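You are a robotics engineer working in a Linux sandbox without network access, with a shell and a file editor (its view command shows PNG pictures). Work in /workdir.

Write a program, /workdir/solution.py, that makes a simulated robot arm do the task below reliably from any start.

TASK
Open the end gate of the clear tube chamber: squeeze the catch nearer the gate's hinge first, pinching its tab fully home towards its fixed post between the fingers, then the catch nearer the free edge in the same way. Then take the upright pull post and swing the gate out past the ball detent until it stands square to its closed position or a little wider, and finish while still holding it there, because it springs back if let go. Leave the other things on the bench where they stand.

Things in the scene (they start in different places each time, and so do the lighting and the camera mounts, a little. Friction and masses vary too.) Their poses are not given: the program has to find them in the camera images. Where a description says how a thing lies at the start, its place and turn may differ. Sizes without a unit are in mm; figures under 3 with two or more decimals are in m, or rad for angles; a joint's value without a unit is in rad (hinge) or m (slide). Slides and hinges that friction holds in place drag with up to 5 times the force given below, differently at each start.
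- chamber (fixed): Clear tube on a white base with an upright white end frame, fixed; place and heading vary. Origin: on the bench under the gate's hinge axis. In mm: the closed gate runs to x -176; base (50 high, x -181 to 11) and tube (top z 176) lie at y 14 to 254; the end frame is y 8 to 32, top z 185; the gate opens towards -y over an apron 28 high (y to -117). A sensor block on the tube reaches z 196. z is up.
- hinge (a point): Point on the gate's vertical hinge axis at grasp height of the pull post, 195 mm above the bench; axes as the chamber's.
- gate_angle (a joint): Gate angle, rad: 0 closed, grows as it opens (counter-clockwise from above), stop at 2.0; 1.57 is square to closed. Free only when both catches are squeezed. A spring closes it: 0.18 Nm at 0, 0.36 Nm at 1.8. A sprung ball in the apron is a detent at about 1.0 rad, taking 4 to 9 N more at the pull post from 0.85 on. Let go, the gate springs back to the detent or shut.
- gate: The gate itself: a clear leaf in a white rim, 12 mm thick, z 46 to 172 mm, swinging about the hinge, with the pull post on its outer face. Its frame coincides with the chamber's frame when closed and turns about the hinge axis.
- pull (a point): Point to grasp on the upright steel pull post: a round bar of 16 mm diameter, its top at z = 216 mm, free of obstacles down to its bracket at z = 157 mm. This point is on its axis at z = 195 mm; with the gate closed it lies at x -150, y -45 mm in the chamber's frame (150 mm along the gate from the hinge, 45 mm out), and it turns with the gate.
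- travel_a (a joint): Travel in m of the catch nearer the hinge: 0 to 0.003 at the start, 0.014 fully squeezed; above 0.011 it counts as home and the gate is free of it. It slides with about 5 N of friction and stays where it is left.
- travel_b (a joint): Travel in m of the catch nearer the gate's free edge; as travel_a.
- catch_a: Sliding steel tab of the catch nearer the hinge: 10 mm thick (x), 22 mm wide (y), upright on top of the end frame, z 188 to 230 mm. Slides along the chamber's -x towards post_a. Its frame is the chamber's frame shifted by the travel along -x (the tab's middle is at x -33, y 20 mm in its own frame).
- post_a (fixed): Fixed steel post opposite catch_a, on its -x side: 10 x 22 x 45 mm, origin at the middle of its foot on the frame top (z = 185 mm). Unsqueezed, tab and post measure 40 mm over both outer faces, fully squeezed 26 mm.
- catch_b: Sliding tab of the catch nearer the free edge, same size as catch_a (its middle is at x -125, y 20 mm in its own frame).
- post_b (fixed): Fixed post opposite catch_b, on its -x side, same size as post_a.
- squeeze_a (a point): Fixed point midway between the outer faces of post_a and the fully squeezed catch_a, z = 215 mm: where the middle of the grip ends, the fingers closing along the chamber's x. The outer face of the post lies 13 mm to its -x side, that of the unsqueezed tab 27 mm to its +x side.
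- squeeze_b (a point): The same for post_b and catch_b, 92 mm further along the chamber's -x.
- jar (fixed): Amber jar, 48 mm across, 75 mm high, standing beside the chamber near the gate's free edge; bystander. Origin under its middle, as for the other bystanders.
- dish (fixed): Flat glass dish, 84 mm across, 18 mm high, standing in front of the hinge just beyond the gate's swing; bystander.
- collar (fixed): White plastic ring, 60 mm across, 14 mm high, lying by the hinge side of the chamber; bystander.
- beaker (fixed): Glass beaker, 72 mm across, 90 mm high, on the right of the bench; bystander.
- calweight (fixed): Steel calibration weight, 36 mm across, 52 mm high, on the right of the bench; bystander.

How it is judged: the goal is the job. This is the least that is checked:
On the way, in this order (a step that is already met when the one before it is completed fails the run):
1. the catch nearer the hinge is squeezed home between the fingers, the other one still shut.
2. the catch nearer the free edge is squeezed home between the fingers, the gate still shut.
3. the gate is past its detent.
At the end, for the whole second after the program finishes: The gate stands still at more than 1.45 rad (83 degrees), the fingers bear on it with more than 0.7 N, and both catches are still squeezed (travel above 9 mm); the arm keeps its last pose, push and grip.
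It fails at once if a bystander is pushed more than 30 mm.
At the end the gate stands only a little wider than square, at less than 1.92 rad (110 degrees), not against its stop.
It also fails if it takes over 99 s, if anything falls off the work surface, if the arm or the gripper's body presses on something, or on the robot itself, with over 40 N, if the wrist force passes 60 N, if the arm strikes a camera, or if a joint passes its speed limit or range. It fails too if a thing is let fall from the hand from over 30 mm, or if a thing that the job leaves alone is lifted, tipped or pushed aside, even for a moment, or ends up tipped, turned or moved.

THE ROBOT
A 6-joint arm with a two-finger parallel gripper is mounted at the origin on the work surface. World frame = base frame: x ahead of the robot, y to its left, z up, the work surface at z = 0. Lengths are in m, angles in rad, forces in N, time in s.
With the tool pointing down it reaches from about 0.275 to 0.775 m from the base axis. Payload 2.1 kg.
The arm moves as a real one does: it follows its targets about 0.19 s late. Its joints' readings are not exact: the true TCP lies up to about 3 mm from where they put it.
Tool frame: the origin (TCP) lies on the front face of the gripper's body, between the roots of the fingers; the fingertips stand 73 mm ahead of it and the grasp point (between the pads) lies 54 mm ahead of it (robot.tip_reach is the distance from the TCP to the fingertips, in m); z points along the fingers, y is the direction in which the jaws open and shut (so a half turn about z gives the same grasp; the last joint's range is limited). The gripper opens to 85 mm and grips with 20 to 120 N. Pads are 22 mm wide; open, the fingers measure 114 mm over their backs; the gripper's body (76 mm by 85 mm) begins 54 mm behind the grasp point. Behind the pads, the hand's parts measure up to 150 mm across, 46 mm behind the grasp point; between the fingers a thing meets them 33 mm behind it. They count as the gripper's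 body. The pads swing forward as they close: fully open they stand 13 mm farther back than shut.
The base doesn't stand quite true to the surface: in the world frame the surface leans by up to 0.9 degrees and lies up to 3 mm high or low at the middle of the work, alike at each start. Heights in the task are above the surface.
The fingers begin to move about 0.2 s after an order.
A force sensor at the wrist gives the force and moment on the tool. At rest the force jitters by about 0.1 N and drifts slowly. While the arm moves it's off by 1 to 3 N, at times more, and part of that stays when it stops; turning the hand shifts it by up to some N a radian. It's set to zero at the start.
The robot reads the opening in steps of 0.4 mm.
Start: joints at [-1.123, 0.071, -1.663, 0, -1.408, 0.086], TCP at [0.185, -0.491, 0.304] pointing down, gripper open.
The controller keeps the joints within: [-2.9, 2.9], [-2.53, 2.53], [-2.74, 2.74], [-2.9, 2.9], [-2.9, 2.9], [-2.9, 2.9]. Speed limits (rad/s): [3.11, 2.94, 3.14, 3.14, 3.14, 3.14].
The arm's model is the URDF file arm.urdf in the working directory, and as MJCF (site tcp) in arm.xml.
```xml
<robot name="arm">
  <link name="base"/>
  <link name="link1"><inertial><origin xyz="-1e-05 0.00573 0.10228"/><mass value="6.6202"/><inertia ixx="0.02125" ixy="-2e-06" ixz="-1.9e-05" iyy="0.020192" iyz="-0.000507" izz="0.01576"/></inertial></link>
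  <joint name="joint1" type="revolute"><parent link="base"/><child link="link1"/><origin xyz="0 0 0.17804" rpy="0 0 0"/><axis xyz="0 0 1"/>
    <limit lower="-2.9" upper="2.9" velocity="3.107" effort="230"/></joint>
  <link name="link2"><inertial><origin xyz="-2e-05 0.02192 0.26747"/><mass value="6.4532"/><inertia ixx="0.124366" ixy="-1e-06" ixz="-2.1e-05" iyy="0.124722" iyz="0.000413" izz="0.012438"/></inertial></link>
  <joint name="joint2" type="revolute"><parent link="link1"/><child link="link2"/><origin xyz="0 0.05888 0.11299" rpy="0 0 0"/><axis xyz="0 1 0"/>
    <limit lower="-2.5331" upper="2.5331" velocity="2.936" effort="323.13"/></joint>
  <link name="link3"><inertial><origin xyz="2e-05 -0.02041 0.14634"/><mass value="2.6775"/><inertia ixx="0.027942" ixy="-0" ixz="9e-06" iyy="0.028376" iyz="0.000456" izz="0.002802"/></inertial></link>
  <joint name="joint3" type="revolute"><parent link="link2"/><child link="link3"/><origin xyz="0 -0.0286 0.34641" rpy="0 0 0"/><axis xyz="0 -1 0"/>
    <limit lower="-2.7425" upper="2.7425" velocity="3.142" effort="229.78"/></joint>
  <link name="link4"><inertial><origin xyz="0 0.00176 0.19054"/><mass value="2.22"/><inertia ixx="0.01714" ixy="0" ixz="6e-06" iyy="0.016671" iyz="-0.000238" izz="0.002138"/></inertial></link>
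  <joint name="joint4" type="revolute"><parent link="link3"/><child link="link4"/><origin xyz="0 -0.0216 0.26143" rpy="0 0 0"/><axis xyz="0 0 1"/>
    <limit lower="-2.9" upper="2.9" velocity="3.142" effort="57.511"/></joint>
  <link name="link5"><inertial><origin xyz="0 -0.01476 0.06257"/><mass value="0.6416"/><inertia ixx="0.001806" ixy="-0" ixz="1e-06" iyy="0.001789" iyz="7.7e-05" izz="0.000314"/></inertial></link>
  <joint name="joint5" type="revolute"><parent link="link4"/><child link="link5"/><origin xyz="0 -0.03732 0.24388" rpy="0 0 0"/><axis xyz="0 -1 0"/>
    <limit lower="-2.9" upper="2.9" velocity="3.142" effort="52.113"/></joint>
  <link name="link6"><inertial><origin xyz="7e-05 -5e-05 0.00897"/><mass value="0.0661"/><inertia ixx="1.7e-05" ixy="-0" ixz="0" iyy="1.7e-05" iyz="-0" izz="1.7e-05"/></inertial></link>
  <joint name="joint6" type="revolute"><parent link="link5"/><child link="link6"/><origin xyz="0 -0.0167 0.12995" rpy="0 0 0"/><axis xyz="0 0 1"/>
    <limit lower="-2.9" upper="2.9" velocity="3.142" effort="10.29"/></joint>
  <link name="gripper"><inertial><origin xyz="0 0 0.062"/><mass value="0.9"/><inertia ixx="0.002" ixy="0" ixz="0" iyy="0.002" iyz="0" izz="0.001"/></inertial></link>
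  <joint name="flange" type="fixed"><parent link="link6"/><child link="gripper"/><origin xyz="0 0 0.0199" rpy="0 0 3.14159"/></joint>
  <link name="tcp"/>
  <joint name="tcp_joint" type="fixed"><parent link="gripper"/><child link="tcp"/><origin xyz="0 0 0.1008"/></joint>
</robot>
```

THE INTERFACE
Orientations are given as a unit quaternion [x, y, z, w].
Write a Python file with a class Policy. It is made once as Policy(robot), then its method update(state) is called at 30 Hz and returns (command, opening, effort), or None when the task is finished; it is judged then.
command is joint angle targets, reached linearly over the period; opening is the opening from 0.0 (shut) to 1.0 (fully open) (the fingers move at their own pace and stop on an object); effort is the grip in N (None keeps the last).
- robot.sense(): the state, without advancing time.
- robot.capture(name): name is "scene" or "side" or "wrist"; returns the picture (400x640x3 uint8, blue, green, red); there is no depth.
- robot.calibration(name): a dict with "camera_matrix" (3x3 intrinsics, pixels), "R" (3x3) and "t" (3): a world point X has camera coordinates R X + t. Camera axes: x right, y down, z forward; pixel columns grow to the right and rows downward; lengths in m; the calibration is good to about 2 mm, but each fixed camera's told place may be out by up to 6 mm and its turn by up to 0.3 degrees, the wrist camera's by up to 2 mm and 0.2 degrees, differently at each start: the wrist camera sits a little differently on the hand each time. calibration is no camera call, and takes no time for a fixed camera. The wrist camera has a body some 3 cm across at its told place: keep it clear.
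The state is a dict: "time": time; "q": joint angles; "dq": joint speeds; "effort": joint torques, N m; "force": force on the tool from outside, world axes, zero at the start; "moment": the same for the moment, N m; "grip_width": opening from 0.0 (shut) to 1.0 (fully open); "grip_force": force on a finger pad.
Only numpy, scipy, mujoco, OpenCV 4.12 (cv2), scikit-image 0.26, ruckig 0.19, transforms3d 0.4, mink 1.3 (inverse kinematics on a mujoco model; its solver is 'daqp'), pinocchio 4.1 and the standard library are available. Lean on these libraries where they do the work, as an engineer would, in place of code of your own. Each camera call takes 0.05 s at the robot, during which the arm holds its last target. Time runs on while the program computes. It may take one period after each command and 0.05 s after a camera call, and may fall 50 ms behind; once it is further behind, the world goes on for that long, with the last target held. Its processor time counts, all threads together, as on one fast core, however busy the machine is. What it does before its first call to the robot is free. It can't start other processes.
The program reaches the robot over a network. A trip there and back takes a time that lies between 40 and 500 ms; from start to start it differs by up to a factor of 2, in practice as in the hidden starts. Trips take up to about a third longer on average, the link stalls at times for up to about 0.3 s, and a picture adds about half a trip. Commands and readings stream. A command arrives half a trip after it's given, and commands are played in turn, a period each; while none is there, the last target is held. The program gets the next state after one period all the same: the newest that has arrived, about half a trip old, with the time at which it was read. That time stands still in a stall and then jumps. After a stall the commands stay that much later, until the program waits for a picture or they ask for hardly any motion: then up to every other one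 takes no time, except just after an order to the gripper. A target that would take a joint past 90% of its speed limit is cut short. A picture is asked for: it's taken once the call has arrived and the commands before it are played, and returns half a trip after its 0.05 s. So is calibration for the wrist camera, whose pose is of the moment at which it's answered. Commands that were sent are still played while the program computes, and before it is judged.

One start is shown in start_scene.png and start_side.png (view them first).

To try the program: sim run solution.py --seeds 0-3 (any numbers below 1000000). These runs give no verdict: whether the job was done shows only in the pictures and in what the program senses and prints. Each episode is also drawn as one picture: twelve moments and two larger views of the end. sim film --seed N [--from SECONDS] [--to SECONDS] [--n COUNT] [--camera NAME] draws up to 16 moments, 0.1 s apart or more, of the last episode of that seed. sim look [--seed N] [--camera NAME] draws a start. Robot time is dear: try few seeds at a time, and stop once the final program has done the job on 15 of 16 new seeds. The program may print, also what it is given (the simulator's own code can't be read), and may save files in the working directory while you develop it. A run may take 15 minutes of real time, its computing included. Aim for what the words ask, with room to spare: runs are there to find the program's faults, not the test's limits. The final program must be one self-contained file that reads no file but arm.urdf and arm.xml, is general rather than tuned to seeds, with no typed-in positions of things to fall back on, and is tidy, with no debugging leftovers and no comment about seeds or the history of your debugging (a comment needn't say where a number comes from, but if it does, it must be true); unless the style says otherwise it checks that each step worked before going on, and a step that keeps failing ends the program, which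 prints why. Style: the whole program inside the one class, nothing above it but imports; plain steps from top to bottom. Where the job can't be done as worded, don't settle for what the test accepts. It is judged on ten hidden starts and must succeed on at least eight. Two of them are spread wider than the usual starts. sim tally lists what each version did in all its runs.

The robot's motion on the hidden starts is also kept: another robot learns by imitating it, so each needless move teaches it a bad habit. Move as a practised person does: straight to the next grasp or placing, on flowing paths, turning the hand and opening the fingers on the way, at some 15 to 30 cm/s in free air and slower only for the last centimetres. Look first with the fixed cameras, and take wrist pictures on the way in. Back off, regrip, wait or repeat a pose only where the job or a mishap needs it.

View /workdir/start_scene.png

View /workdir/start_side.png

```bash
cd /workdir; ls -la; cat arm.xml; sim --help; sim run --help; sim look --help; nproc
```

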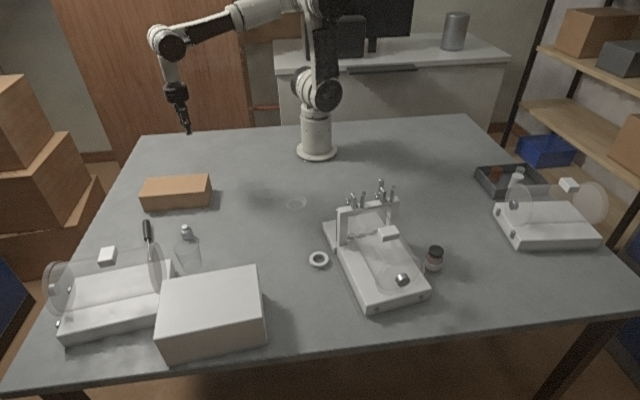

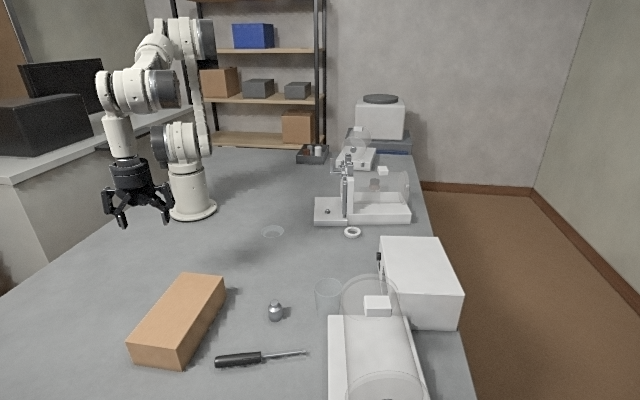

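```text
total 672
drwxr-xr-x  3 agent agent   4096 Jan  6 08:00 .
drwxr-xr-x 23 root  root    4096 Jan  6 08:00 ..
-rw-r--r--  1 agent agent   3038 Jan  1  1970 arm.urdf
-rw-r--r--  1 agent agent   2074 Jan  1  1970 arm.xml
drwxr-xr-x  2 agent agent   4096 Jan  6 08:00 pics
-rw-r--r--  1 agent agent 333784 Jan  1  1970 start_scene.png
-rw-r--r--  1 agent agent 329633 Jan  1  1970 start_side.png
<mujoco model="arm">
  <compiler angle="radian" eulerseq="XYZ"/>
  <worldbody>
    <body name="link1" pos="0 0 0.17804" euler="0 0 0">
      <joint name="joint1" axis="0 0 1" range="-2.9 2.9" armature="7.16"/>
      <inertial pos="-1e-05 0.00573 0.10228" mass="6.6202" fullinertia="0.02125 0.020192 0.01576 -2e-06 -1.9e-05 -0.000507"/>
      <body name="link2" pos="0 0.05888 0.11299" euler="0 0 0">
        <joint name="joint2" axis="0 1 0" range="-2.5331 2.5331" armature="12"/>
        <inertial pos="-2e-05 0.02192 0.26747" mass="6.4532" fullinertia="0.124366 0.124722 0.012438 -1e-06 -2.1e-05 0.000413"/>
        <body name="link3" pos="0 -0.0286 0.34641" euler="0 0 0">
          <joint name="joint3" axis="0 -1 0" range="-2.7425 2.7425" armature="4.16"/>
          <inertial pos="2e-05 -0.02041 0.14634" mass="2.6775" fullinertia="0.027942 0.028376 0.002802 -0 9e-06 0.000456"/>
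          <body name="link4" pos="0 -0.0216 0.26143" euler="0 0 0">
            <joint name="joint4" axis="0 0 1" range="-2.9 2.9" armature="0.275"/>
            <inertial pos="0 0.00176 0.19054" mass="2.22" fullinertia="0.01714 0.016671 0.002138 0 6e-06 -0.000238"/>
            <body name="link5" pos="0 -0.03732 0.24388" euler="0 0 0">
              <joint name="joint5" axis="0 -1 0" range="-2.9 2.9" armature="0.25"/>
              <inertial pos="0 -0.01476 0.06257" mass="0.6416" fullinertia="0.001806 0.001789 0.000314 -0 1e-06 7.7e-05"/>
              <body name="link6" pos="0 -0.0167 0.12995" euler="0 0 0">
                <joint name="joint6" axis="0 0 1" range="-2.9 2.9" armature="0.0277"/>
                <inertial pos="7e-05 -5e-05 0.00897" mass="0.0661" fullinertia="1.7e-05 1.7e-05 1.7e-05 -0 0 -0"/>
                <body name="gripper" pos="0 0 0.0199" euler="0 0 3.14159">
                  <inertial pos="0 0 0.062" mass="0.9" diaginertia="0.002 0.002 0.001"/>
                  <site name="tcp" pos="0 0 0.1008"/>
                </body>
              </body>
            </body>
          </body>
        </body>
      </body>
    </body>
  </worldbody>
</mujoco>usage: sim [-h] {run,look,film,tally} ...

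positional arguments:
  {run,look,film,tally}

options:
  -h, --help            show this help message and exit
usage: sim run [-h] [--seeds SEEDS] [--film] program

positional arguments:
  program

options:
  -h, --help     show this help message and exit
  --seeds SEEDS
  --film
usage: sim look [-h] [--seed SEED] [--camera CAMERA]

options:
  -h, --help       show this help message and exit
  --seed SEED
  --camera CAMERA
4
```

```bash
cd /workdir; for s in 0 1 2 3; do sim look --seed $s; done; sim look --seed 0 --camera wrist; ls pics; which python python3; python3 -c "import cv2,mujoco;print(cv2.__version__,mujoco.__version__)"; python3 -c "import matplotlib"
```

```text
picture: /workdir/pics/look_1.png
picture: /workdir/pics/look_2.png
picture: /workdir/pics/look_3.png
picture: /workdir/pics/look_4.png
picture: /workdir/pics/look_5.png
look_1.png
look_2.png
look_3.png
look_4.png
look_5.png
/bin/python
/bin/python3
4.12.0 3.10.0
Traceback (most recent call last):
  File "<string>", line 1, in <module>
    import matplotlib
ModuleNotFoundError: No module named 'matplotlib'
```

View /workdir/pics/look_1.png

View /workdir/pics/look_2.png

View /workdir/pics/look_5.png

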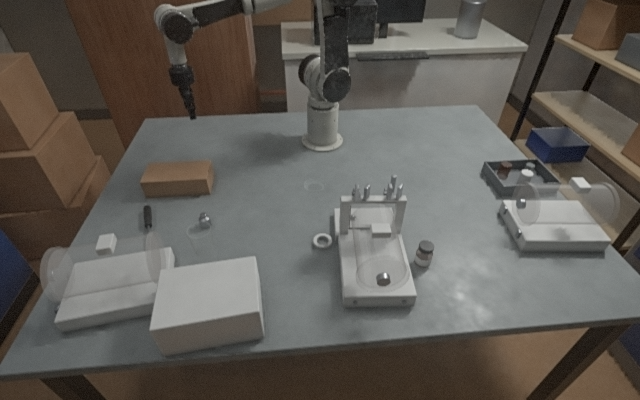

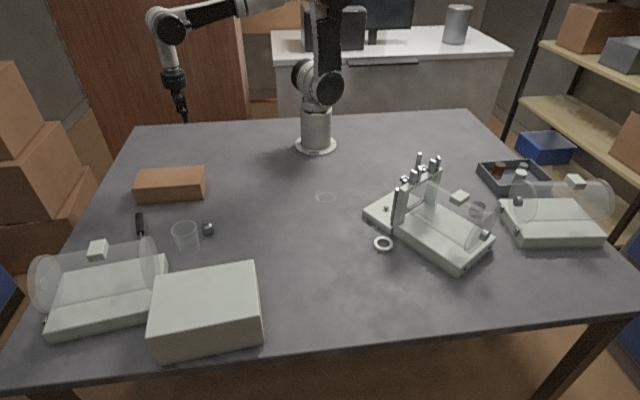

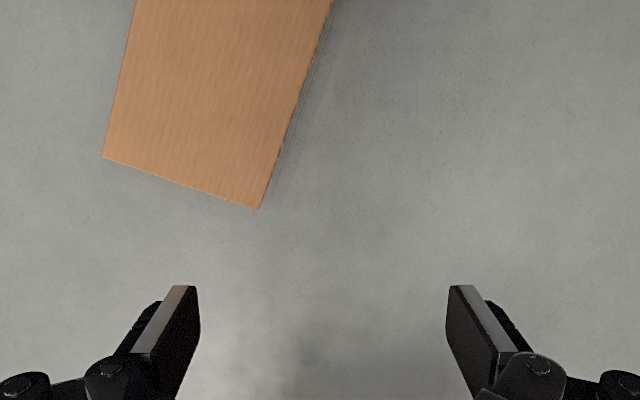

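```bash
cd /workdir; mkdir -p data; cat > grab.py <<'E'
import numpy as np, pickle, os, time
class Policy:
    def __init__(s, robot):
        s.r=robot
    def update(s, st):
        r=s.r; d={'st':st}
        for n in ['scene','side','wrist']:
            t=r.sense()['time']
            d[n]=r.capture(n); t1=r.sense()['time']; d[n+'_c']=r.calibration(n)
            print(n,t,t1,r.sense()['time'])
        k=len([f for f in os.listdir('data') if f.startswith('g')])
        pickle.dump(d,open('data/g%02d_%d.pkl'%(k,os.getpid()),'wb'))
        print(k,st,r.tip_reach,[a for a in dir(r) if a[0]!='_'])
        for n in ['scene','side','wrist']:
            c=d[n+'_c']; print(n,np.round(c['camera_matrix'],1).tolist(),np.round(-np.array(c['R']).T@c['t'],4), np.round(c['R'],3).tolist())
        return None
E
sim run grab.py --seeds 0-1; ls data
```

```text
seed 0: ran (2.02 s)
  peaks (forces smoothed over 0.04 s; joint_speed as a share of its limit): {'wrist_N': 0.03, 'joint_speed': 0.0}
  printed:
    scene 0.0 0.1583 0.1583
    side 0.1583 0.3917 0.3917
    wrist 0.3917 0.575 0.6833
    0 {'time': 0.0, 'q': array([-1.12350009e+00,  7.09404367e-02, -1.66374081e+00,  7.21281077e-05,
           -1.40771182e+00,  8.64909117e-02]), 'dq': array([ 0.00182508, -0.00095449, -0.00318019, -0.00150416, -0.0028146 ,
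           -0.00026261]), 'effort': array([-1.32592064e-01, -2.35920620e+01,  2.14501478e+01, -8.57157649e-01,
            1.70874696e-02,  2.47277432e-02]), 'force': array([0., 0., 0.]), 'moment': array([-8.00901081e-05, -1.12689341e-03,  6.81669542e-04]), 'grip_force': 0.0, 'grip_width': 1.0003747072599531} 0.0726 ['PlanningError', 'calibration', 'capture', 'sense', 'tip_reach']
    scene [[360.0, 0.0, 321.5], [0.0, 360.0, 196.0], [0.0, 0.0, 1.0]] [ 1.396  -0.1548  0.8419] [[0.099, 0.995, 0.021], [0.632, -0.047, -0.774], [-0.769, 0.09, -0.633]]
    side [[324.6, 0.0, 319.6], [0.0, 324.6, 194.4], [0.0, 0.0, 1.0]] [ 0.7157 -1.0865  0.6261] [[0.987, 0.161, 0.009], [0.077, -0.418, -0.905], [-0.142, 0.894, -0.425]]
    wrist [[429.4, 0.0, 319.4], [0.0, 429.4, 199.3], [0.0, 0.0, 1.0]] [ 0.2138 -0.5677  0.3732] [[-0.936, -0.353, 0.0], [-0.334, 0.888, 0.317], [-0.112, 0.296, -0.949]]
seed 1: ran (2.07 s)
  peaks (forces smoothed over 0.04 s; joint_speed as a share of its limit): {'wrist_N': 0.03, 'joint_speed': 0.0}
  printed:
    scene 0.0 0.1583 0.1583
    side 0.1583 0.3917 0.3917
    wrist 0.3917 0.6 0.725
    1 {'time': 0.0, 'q': array([-1.12349576e+00,  7.09444122e-02, -1.66374686e+00,  6.78101543e-05,
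           -1.40771060e+00,  8.65023858e-02]), 'dq': array([-0.00063338,  0.00077855, -0.00265585, -0.00017251,  0.00402651,
            0.00283939]), 'effort': array([ -0.11916321, -23.67326625,  21.48079708,  -0.84796118,
             0.08551794,   0.05762477]), 'force': array([0., 0., 0.]), 'moment': array([0.01306134, 0.00870705, 0.00492165]), 'grip_force': 0.0, 'grip_width': 1.0003747072599531} 0.0726 ['PlanningError', 'calibration', 'capture', 'sense', 'tip_reach']
    scene [[360.0, 0.0, 321.5], [0.0, 360.0, 196.0], [0.0, 0.0, 1.0]] [ 1.3987 -0.1756  0.8032] [[0.132, 0.991, 0.023], [0.611, -0.063, -0.789], [-0.781, 0.118, -0.614]]
    side [[324.6, 0.0, 319.6], [0.0, 324.6, 194.4], [0.0, 0.0, 1.0]] [ 0.7153 -1.0723  0.6407] [[0.989, 0.146, -0.025], [0.042, -0.437, -0.898], [-0.142, 0.887, -0.438]]
    wrist [[429.4, 0.0, 319.4], [0.0, 429.4, 199.3], [0.0, 0.0, 1.0]] [ 0.2138 -0.5677  0.3732] [[-0.936, -0.353, 0.0], [-0.334, 0.888, 0.317], [-0.112, 0.296, -0.949]]
2 run
g00_1208.pkl
g01_1209.pkl
```

```bash
cd /workdir; sed -i '/print/d' grab.py; sed -i 's/for n in \[.scene.,.side.,.wrist.\]:\n            c=//' grab.py; cat > grab.py <<'E'
import numpy as np, pickle, os, time
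class Policy:
    def __init__(s, robot):
        s.r=robot
    def update(s, st):
        r=s.r; d={'st':st}
        for n in ['scene','side']:
            d[n]=r.capture(n); d[n+'_c']=r.calibration(n)
        k=len([f for f in os.listdir('data') if f.startswith('g')])
        pickle.dump(d,open('data/g%02d_%d.pkl'%(k,os.getpid()),'wb')); print(k)
        return None
E
sim run grab.py --seeds 2-11 | grep -v peaks; ls data
cat > m.py <<'E'
import pickle,glob,cv2,numpy as np
fs=sorted(glob.glob('data/g*'))
for n,(x0,x1,y0,y1) in dict(scene=(240,560,110,340),side=(220,540,90,320)).items():
    ims=[cv2.resize(pickle.load(open(f,'rb'))[n][y0:y1,x0:x1],None,fx=1.5,fy=1.5,interpolation=cv2.INTER_CUBIC) for f in fs]
    cv2.imwrite(n+'.png',np.vstack([np.hstack(ims[i:i+4]) for i in range(0,12,4)]))
E
python m.py
```

View /workdir/scene.png

View /workdir/side.png

```text
seed 2: ran (1.59 s)
  printed:
    2
seed 3: ran (1.69 s)
  printed:
    3
seed 4: ran (1.73 s)
  printed:
    4
seed 5: ran (1.68 s)
  printed:
    5
seed 6: ran (1.68 s)
  printed:
    6
seed 7: ran (1.62 s)
  printed:
    7
seed 8: ran (1.61 s)
  printed:
    9
seed 9: ran (1.59 s)
  printed:
    8
seed 10: ran (1.62 s)
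  printed:
    10
seed 11: ran (1.63 s)
  printed:
    11
10 run
g00_1208.pkl
g01_1209.pkl
g02_1476.pkl
g03_1480.pkl
g04_1477.pkl
g05_1479.pkl
g06_1798.pkl
g07_1815.pkl
g08_1821.pkl
g09_1818.pkl
g10_2030.pkl
g11_2151.pkl
```

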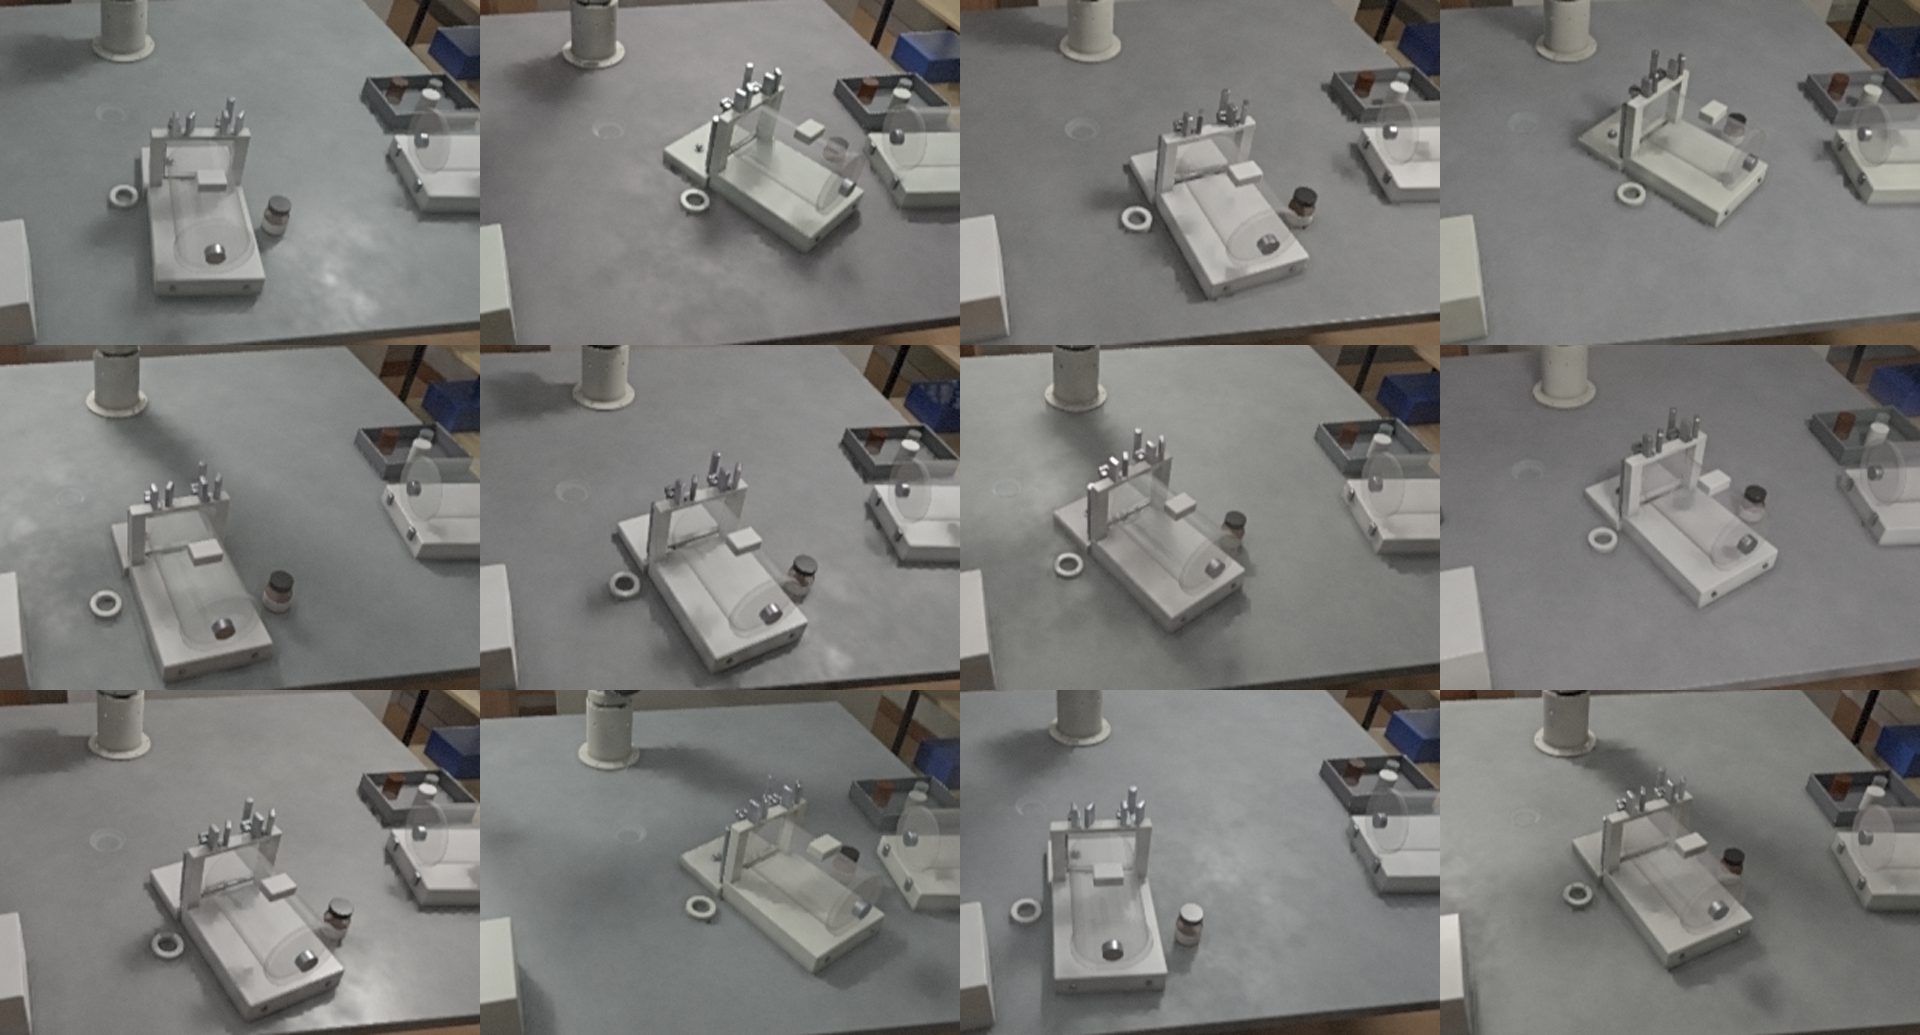

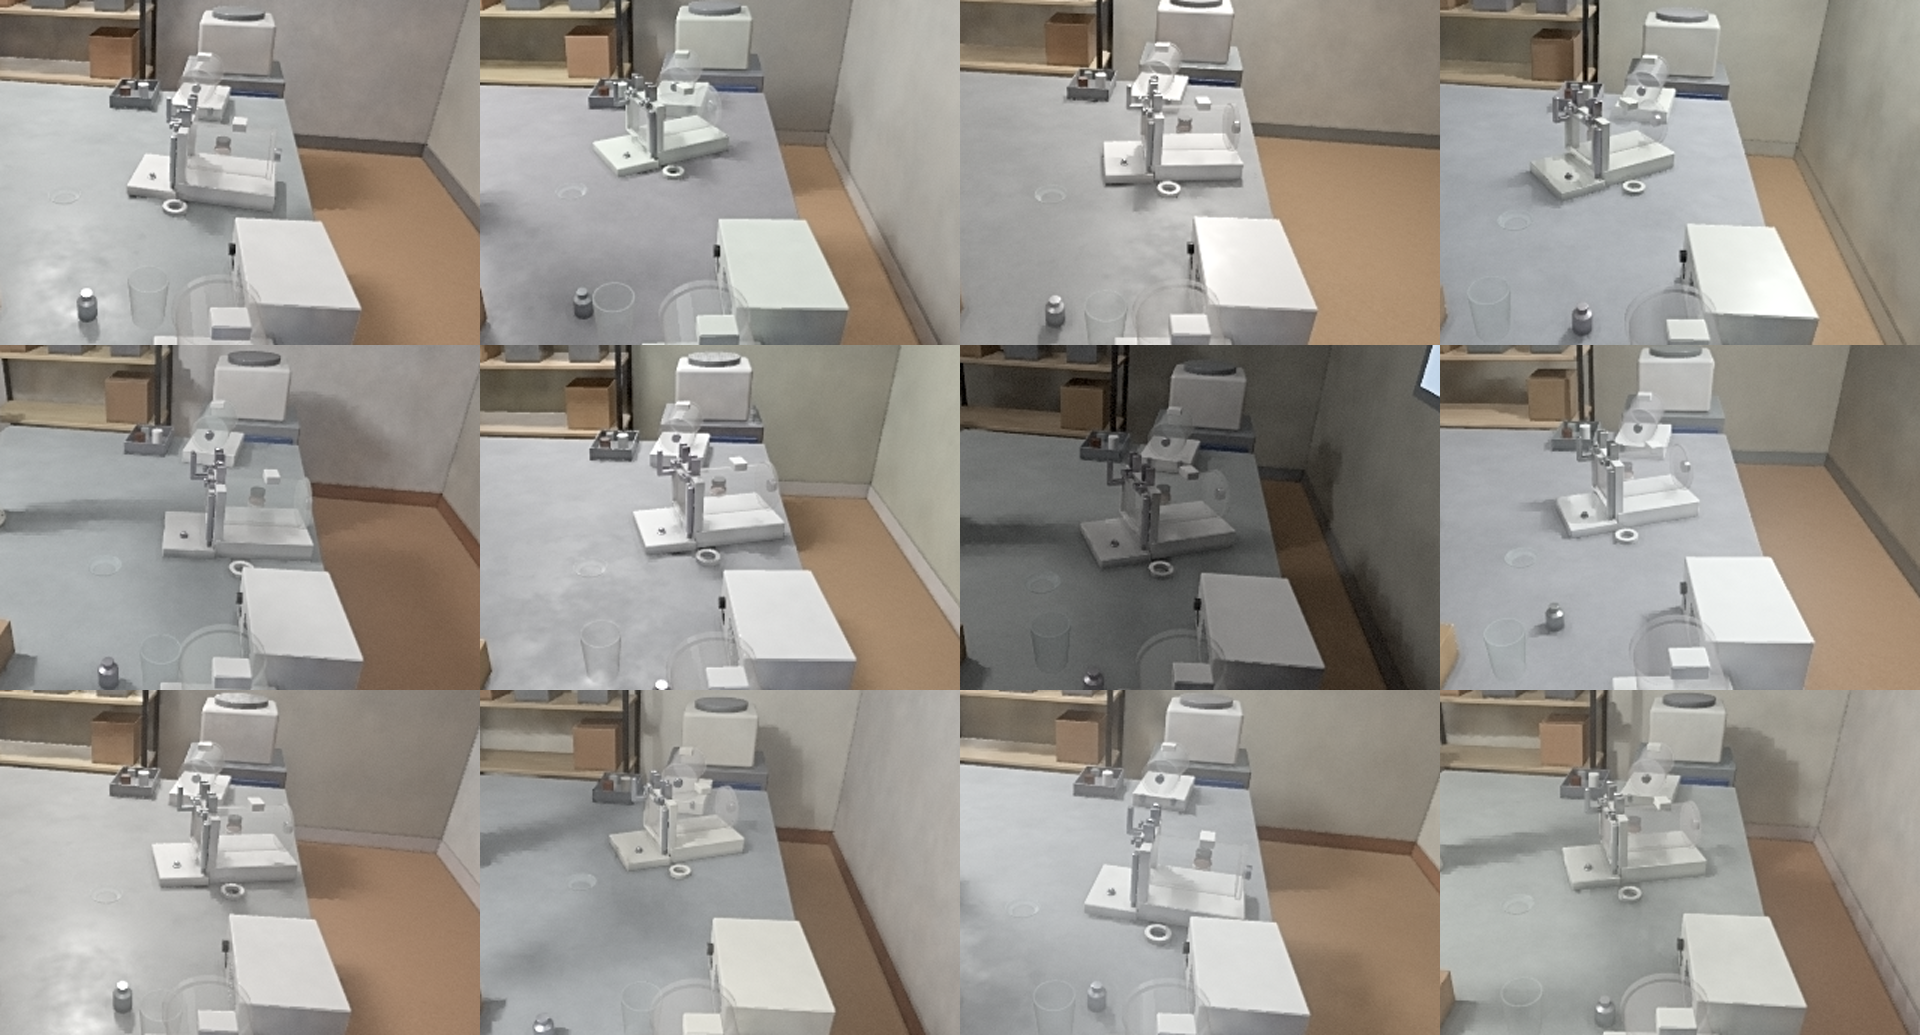

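```bash
cd /workdir; cat > fit0.py <<'E'
import pickle,glob,cv2,numpy as np,time
fs=sorted(glob.glob('data/g*'))
def box(x0,x1,y0,y1,z0,z1):
    P=np.array([[x,y,z] for x in(x0,x1) for y in (y0,y1) for z in (z0,z1)])/1000
    return [(P[i],P[j]) for i in range(8) for j in range(i) if bin(i^j).count('1')==1]
d=pickle.load(open(fs[5],'rb'))
o=[]
for n,(x0,y0) in dict(scene=(310,165),side=(310,140)).items():
    o.append(cv2.resize(d[n][y0:y0+170,x0:x0+160],None,fx=6,fy=6,interpolation=cv2.INTER_CUBIC))
cv2.imwrite('z.png',np.hstack(o))
E
python fit0.py
```

View /workdir/z.png

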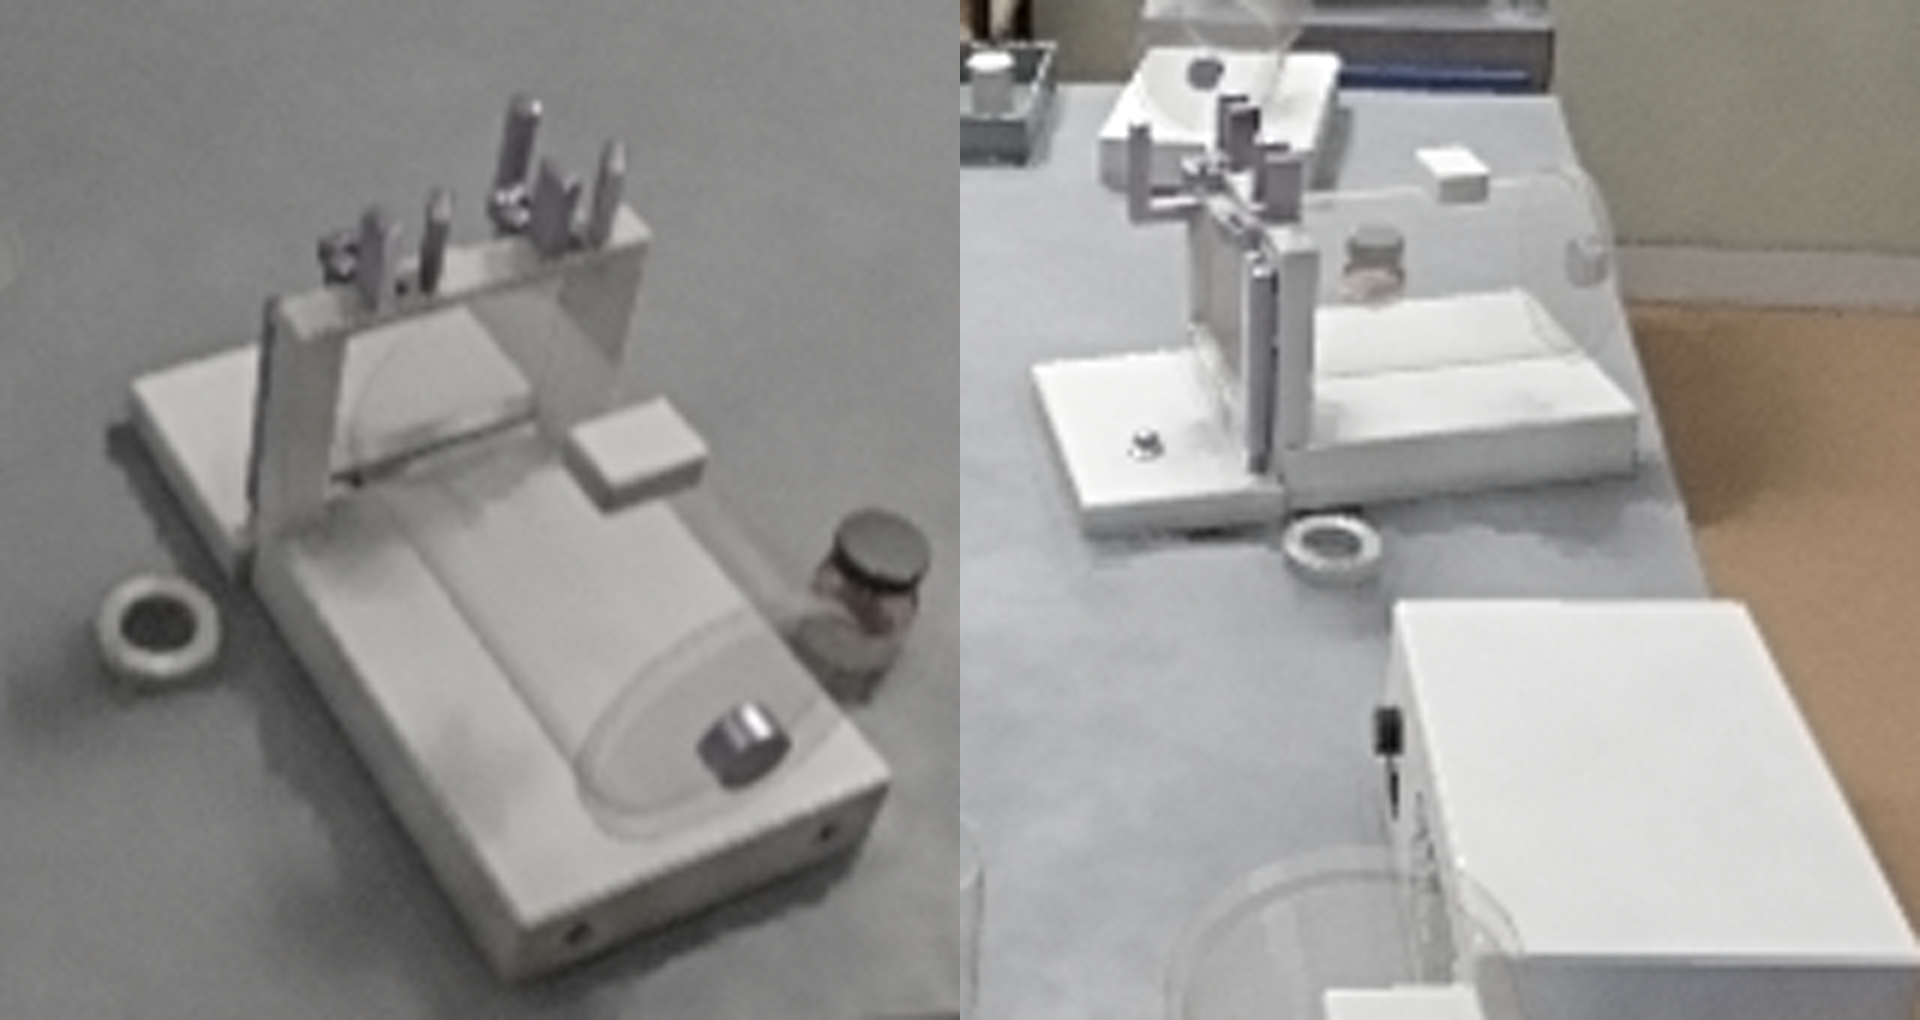

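```bash
cd /workdir; cat >> fit0.py <<'E'
def bp(n,X,Y,z):
    x0,y0=dict(scene=(310,165),side=(310,140))[n]
    if n=='side':X-=960
    u=np.array([x0+(X+.5)/6-.5,y0+(Y+.5)/6-.5,1]);c=d[n+'_c'];R=np.array(c['R']);C=-R.T@c['t']
    r=R.T@np.linalg.solve(c['camera_matrix'],u);return C+r*(z/1000-C[2])/r[2]
a=bp('scene',525,925,50);b=bp('scene',890,773,50);e=bp('scene',290,570,50)
ey=(a-e)/np.linalg.norm(a-e);ex=np.array([ey[1],-ey[0],0]);O=a-.011*ex-.254*ey
print(O,np.degrees(np.arctan2(ex[1],ex[0])))
def L(*k):p=bp(*k)-O;print(k,np.round([p@ex*1e3,p@ey*1e3],1))
for k in [('scene',890,773,50),('scene',130,385,28),('scene',468,305,28),('scene',298,338,185),('scene',652,238,185),('scene',627,203,185),('scene',568,428,196),('scene',665,397,196),('scene',708,452,196),('scene',610,487,196),('scene',525,103,216),('side',1637,412,50),('side',1520,290,50),('side',1033,367,28),('side',1083,508,28),('side',1280,485,28),('side',1316,252,185),('side',1418,150,196),('side',1490,172,196),('side',1440,178,196),('side',1140,123,216)]:L(*k)
E
python fit0.py
```

```text
[0.68152393 0.02120751 0.05      ] -72.06669626172537
('scene', 890, 773, 50) [-178.6  251.3]
('scene', 130, 385, 28) [  18.6 -112.6]
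('scene', 468, 305, 28) [-184.4 -101.3]
('scene', 298, 338, 185) [12.4 33.1]
('scene', 652, 238, 185) [-175.6   33.1]
('scene', 627, 203, 185) [-179.8    6.8]
('scene', 568, 428, 196) [-59.8 133.3]
('scene', 665, 397, 196) [-108.7  133. ]
('scene', 708, 452, 196) [-106.   166.6]
('scene', 610, 487, 196) [-56.8 168. ]
('scene', 525, 103, 216) [-150.2  -45.7]
('side', 1637, 412, 50) [  6.9 249.9]
('side', 1520, 290, 50) [-191.9  253.1]
('side', 1033, 367, 28) [-185.7 -115.4]
('side', 1083, 508, 28) [  16.4 -119.5]
('side', 1280, 485, 28) [14.   8.3]
('side', 1316, 252, 185) [10.  26.4]
('side', 1418, 150, 196) [-117.4  136.7]
('side', 1490, 172, 196) [-67.6 167.1]
('side', 1440, 178, 196) [-64.5 132.1]
('side', 1140, 123, 216) [-157.3  -44.1]
```

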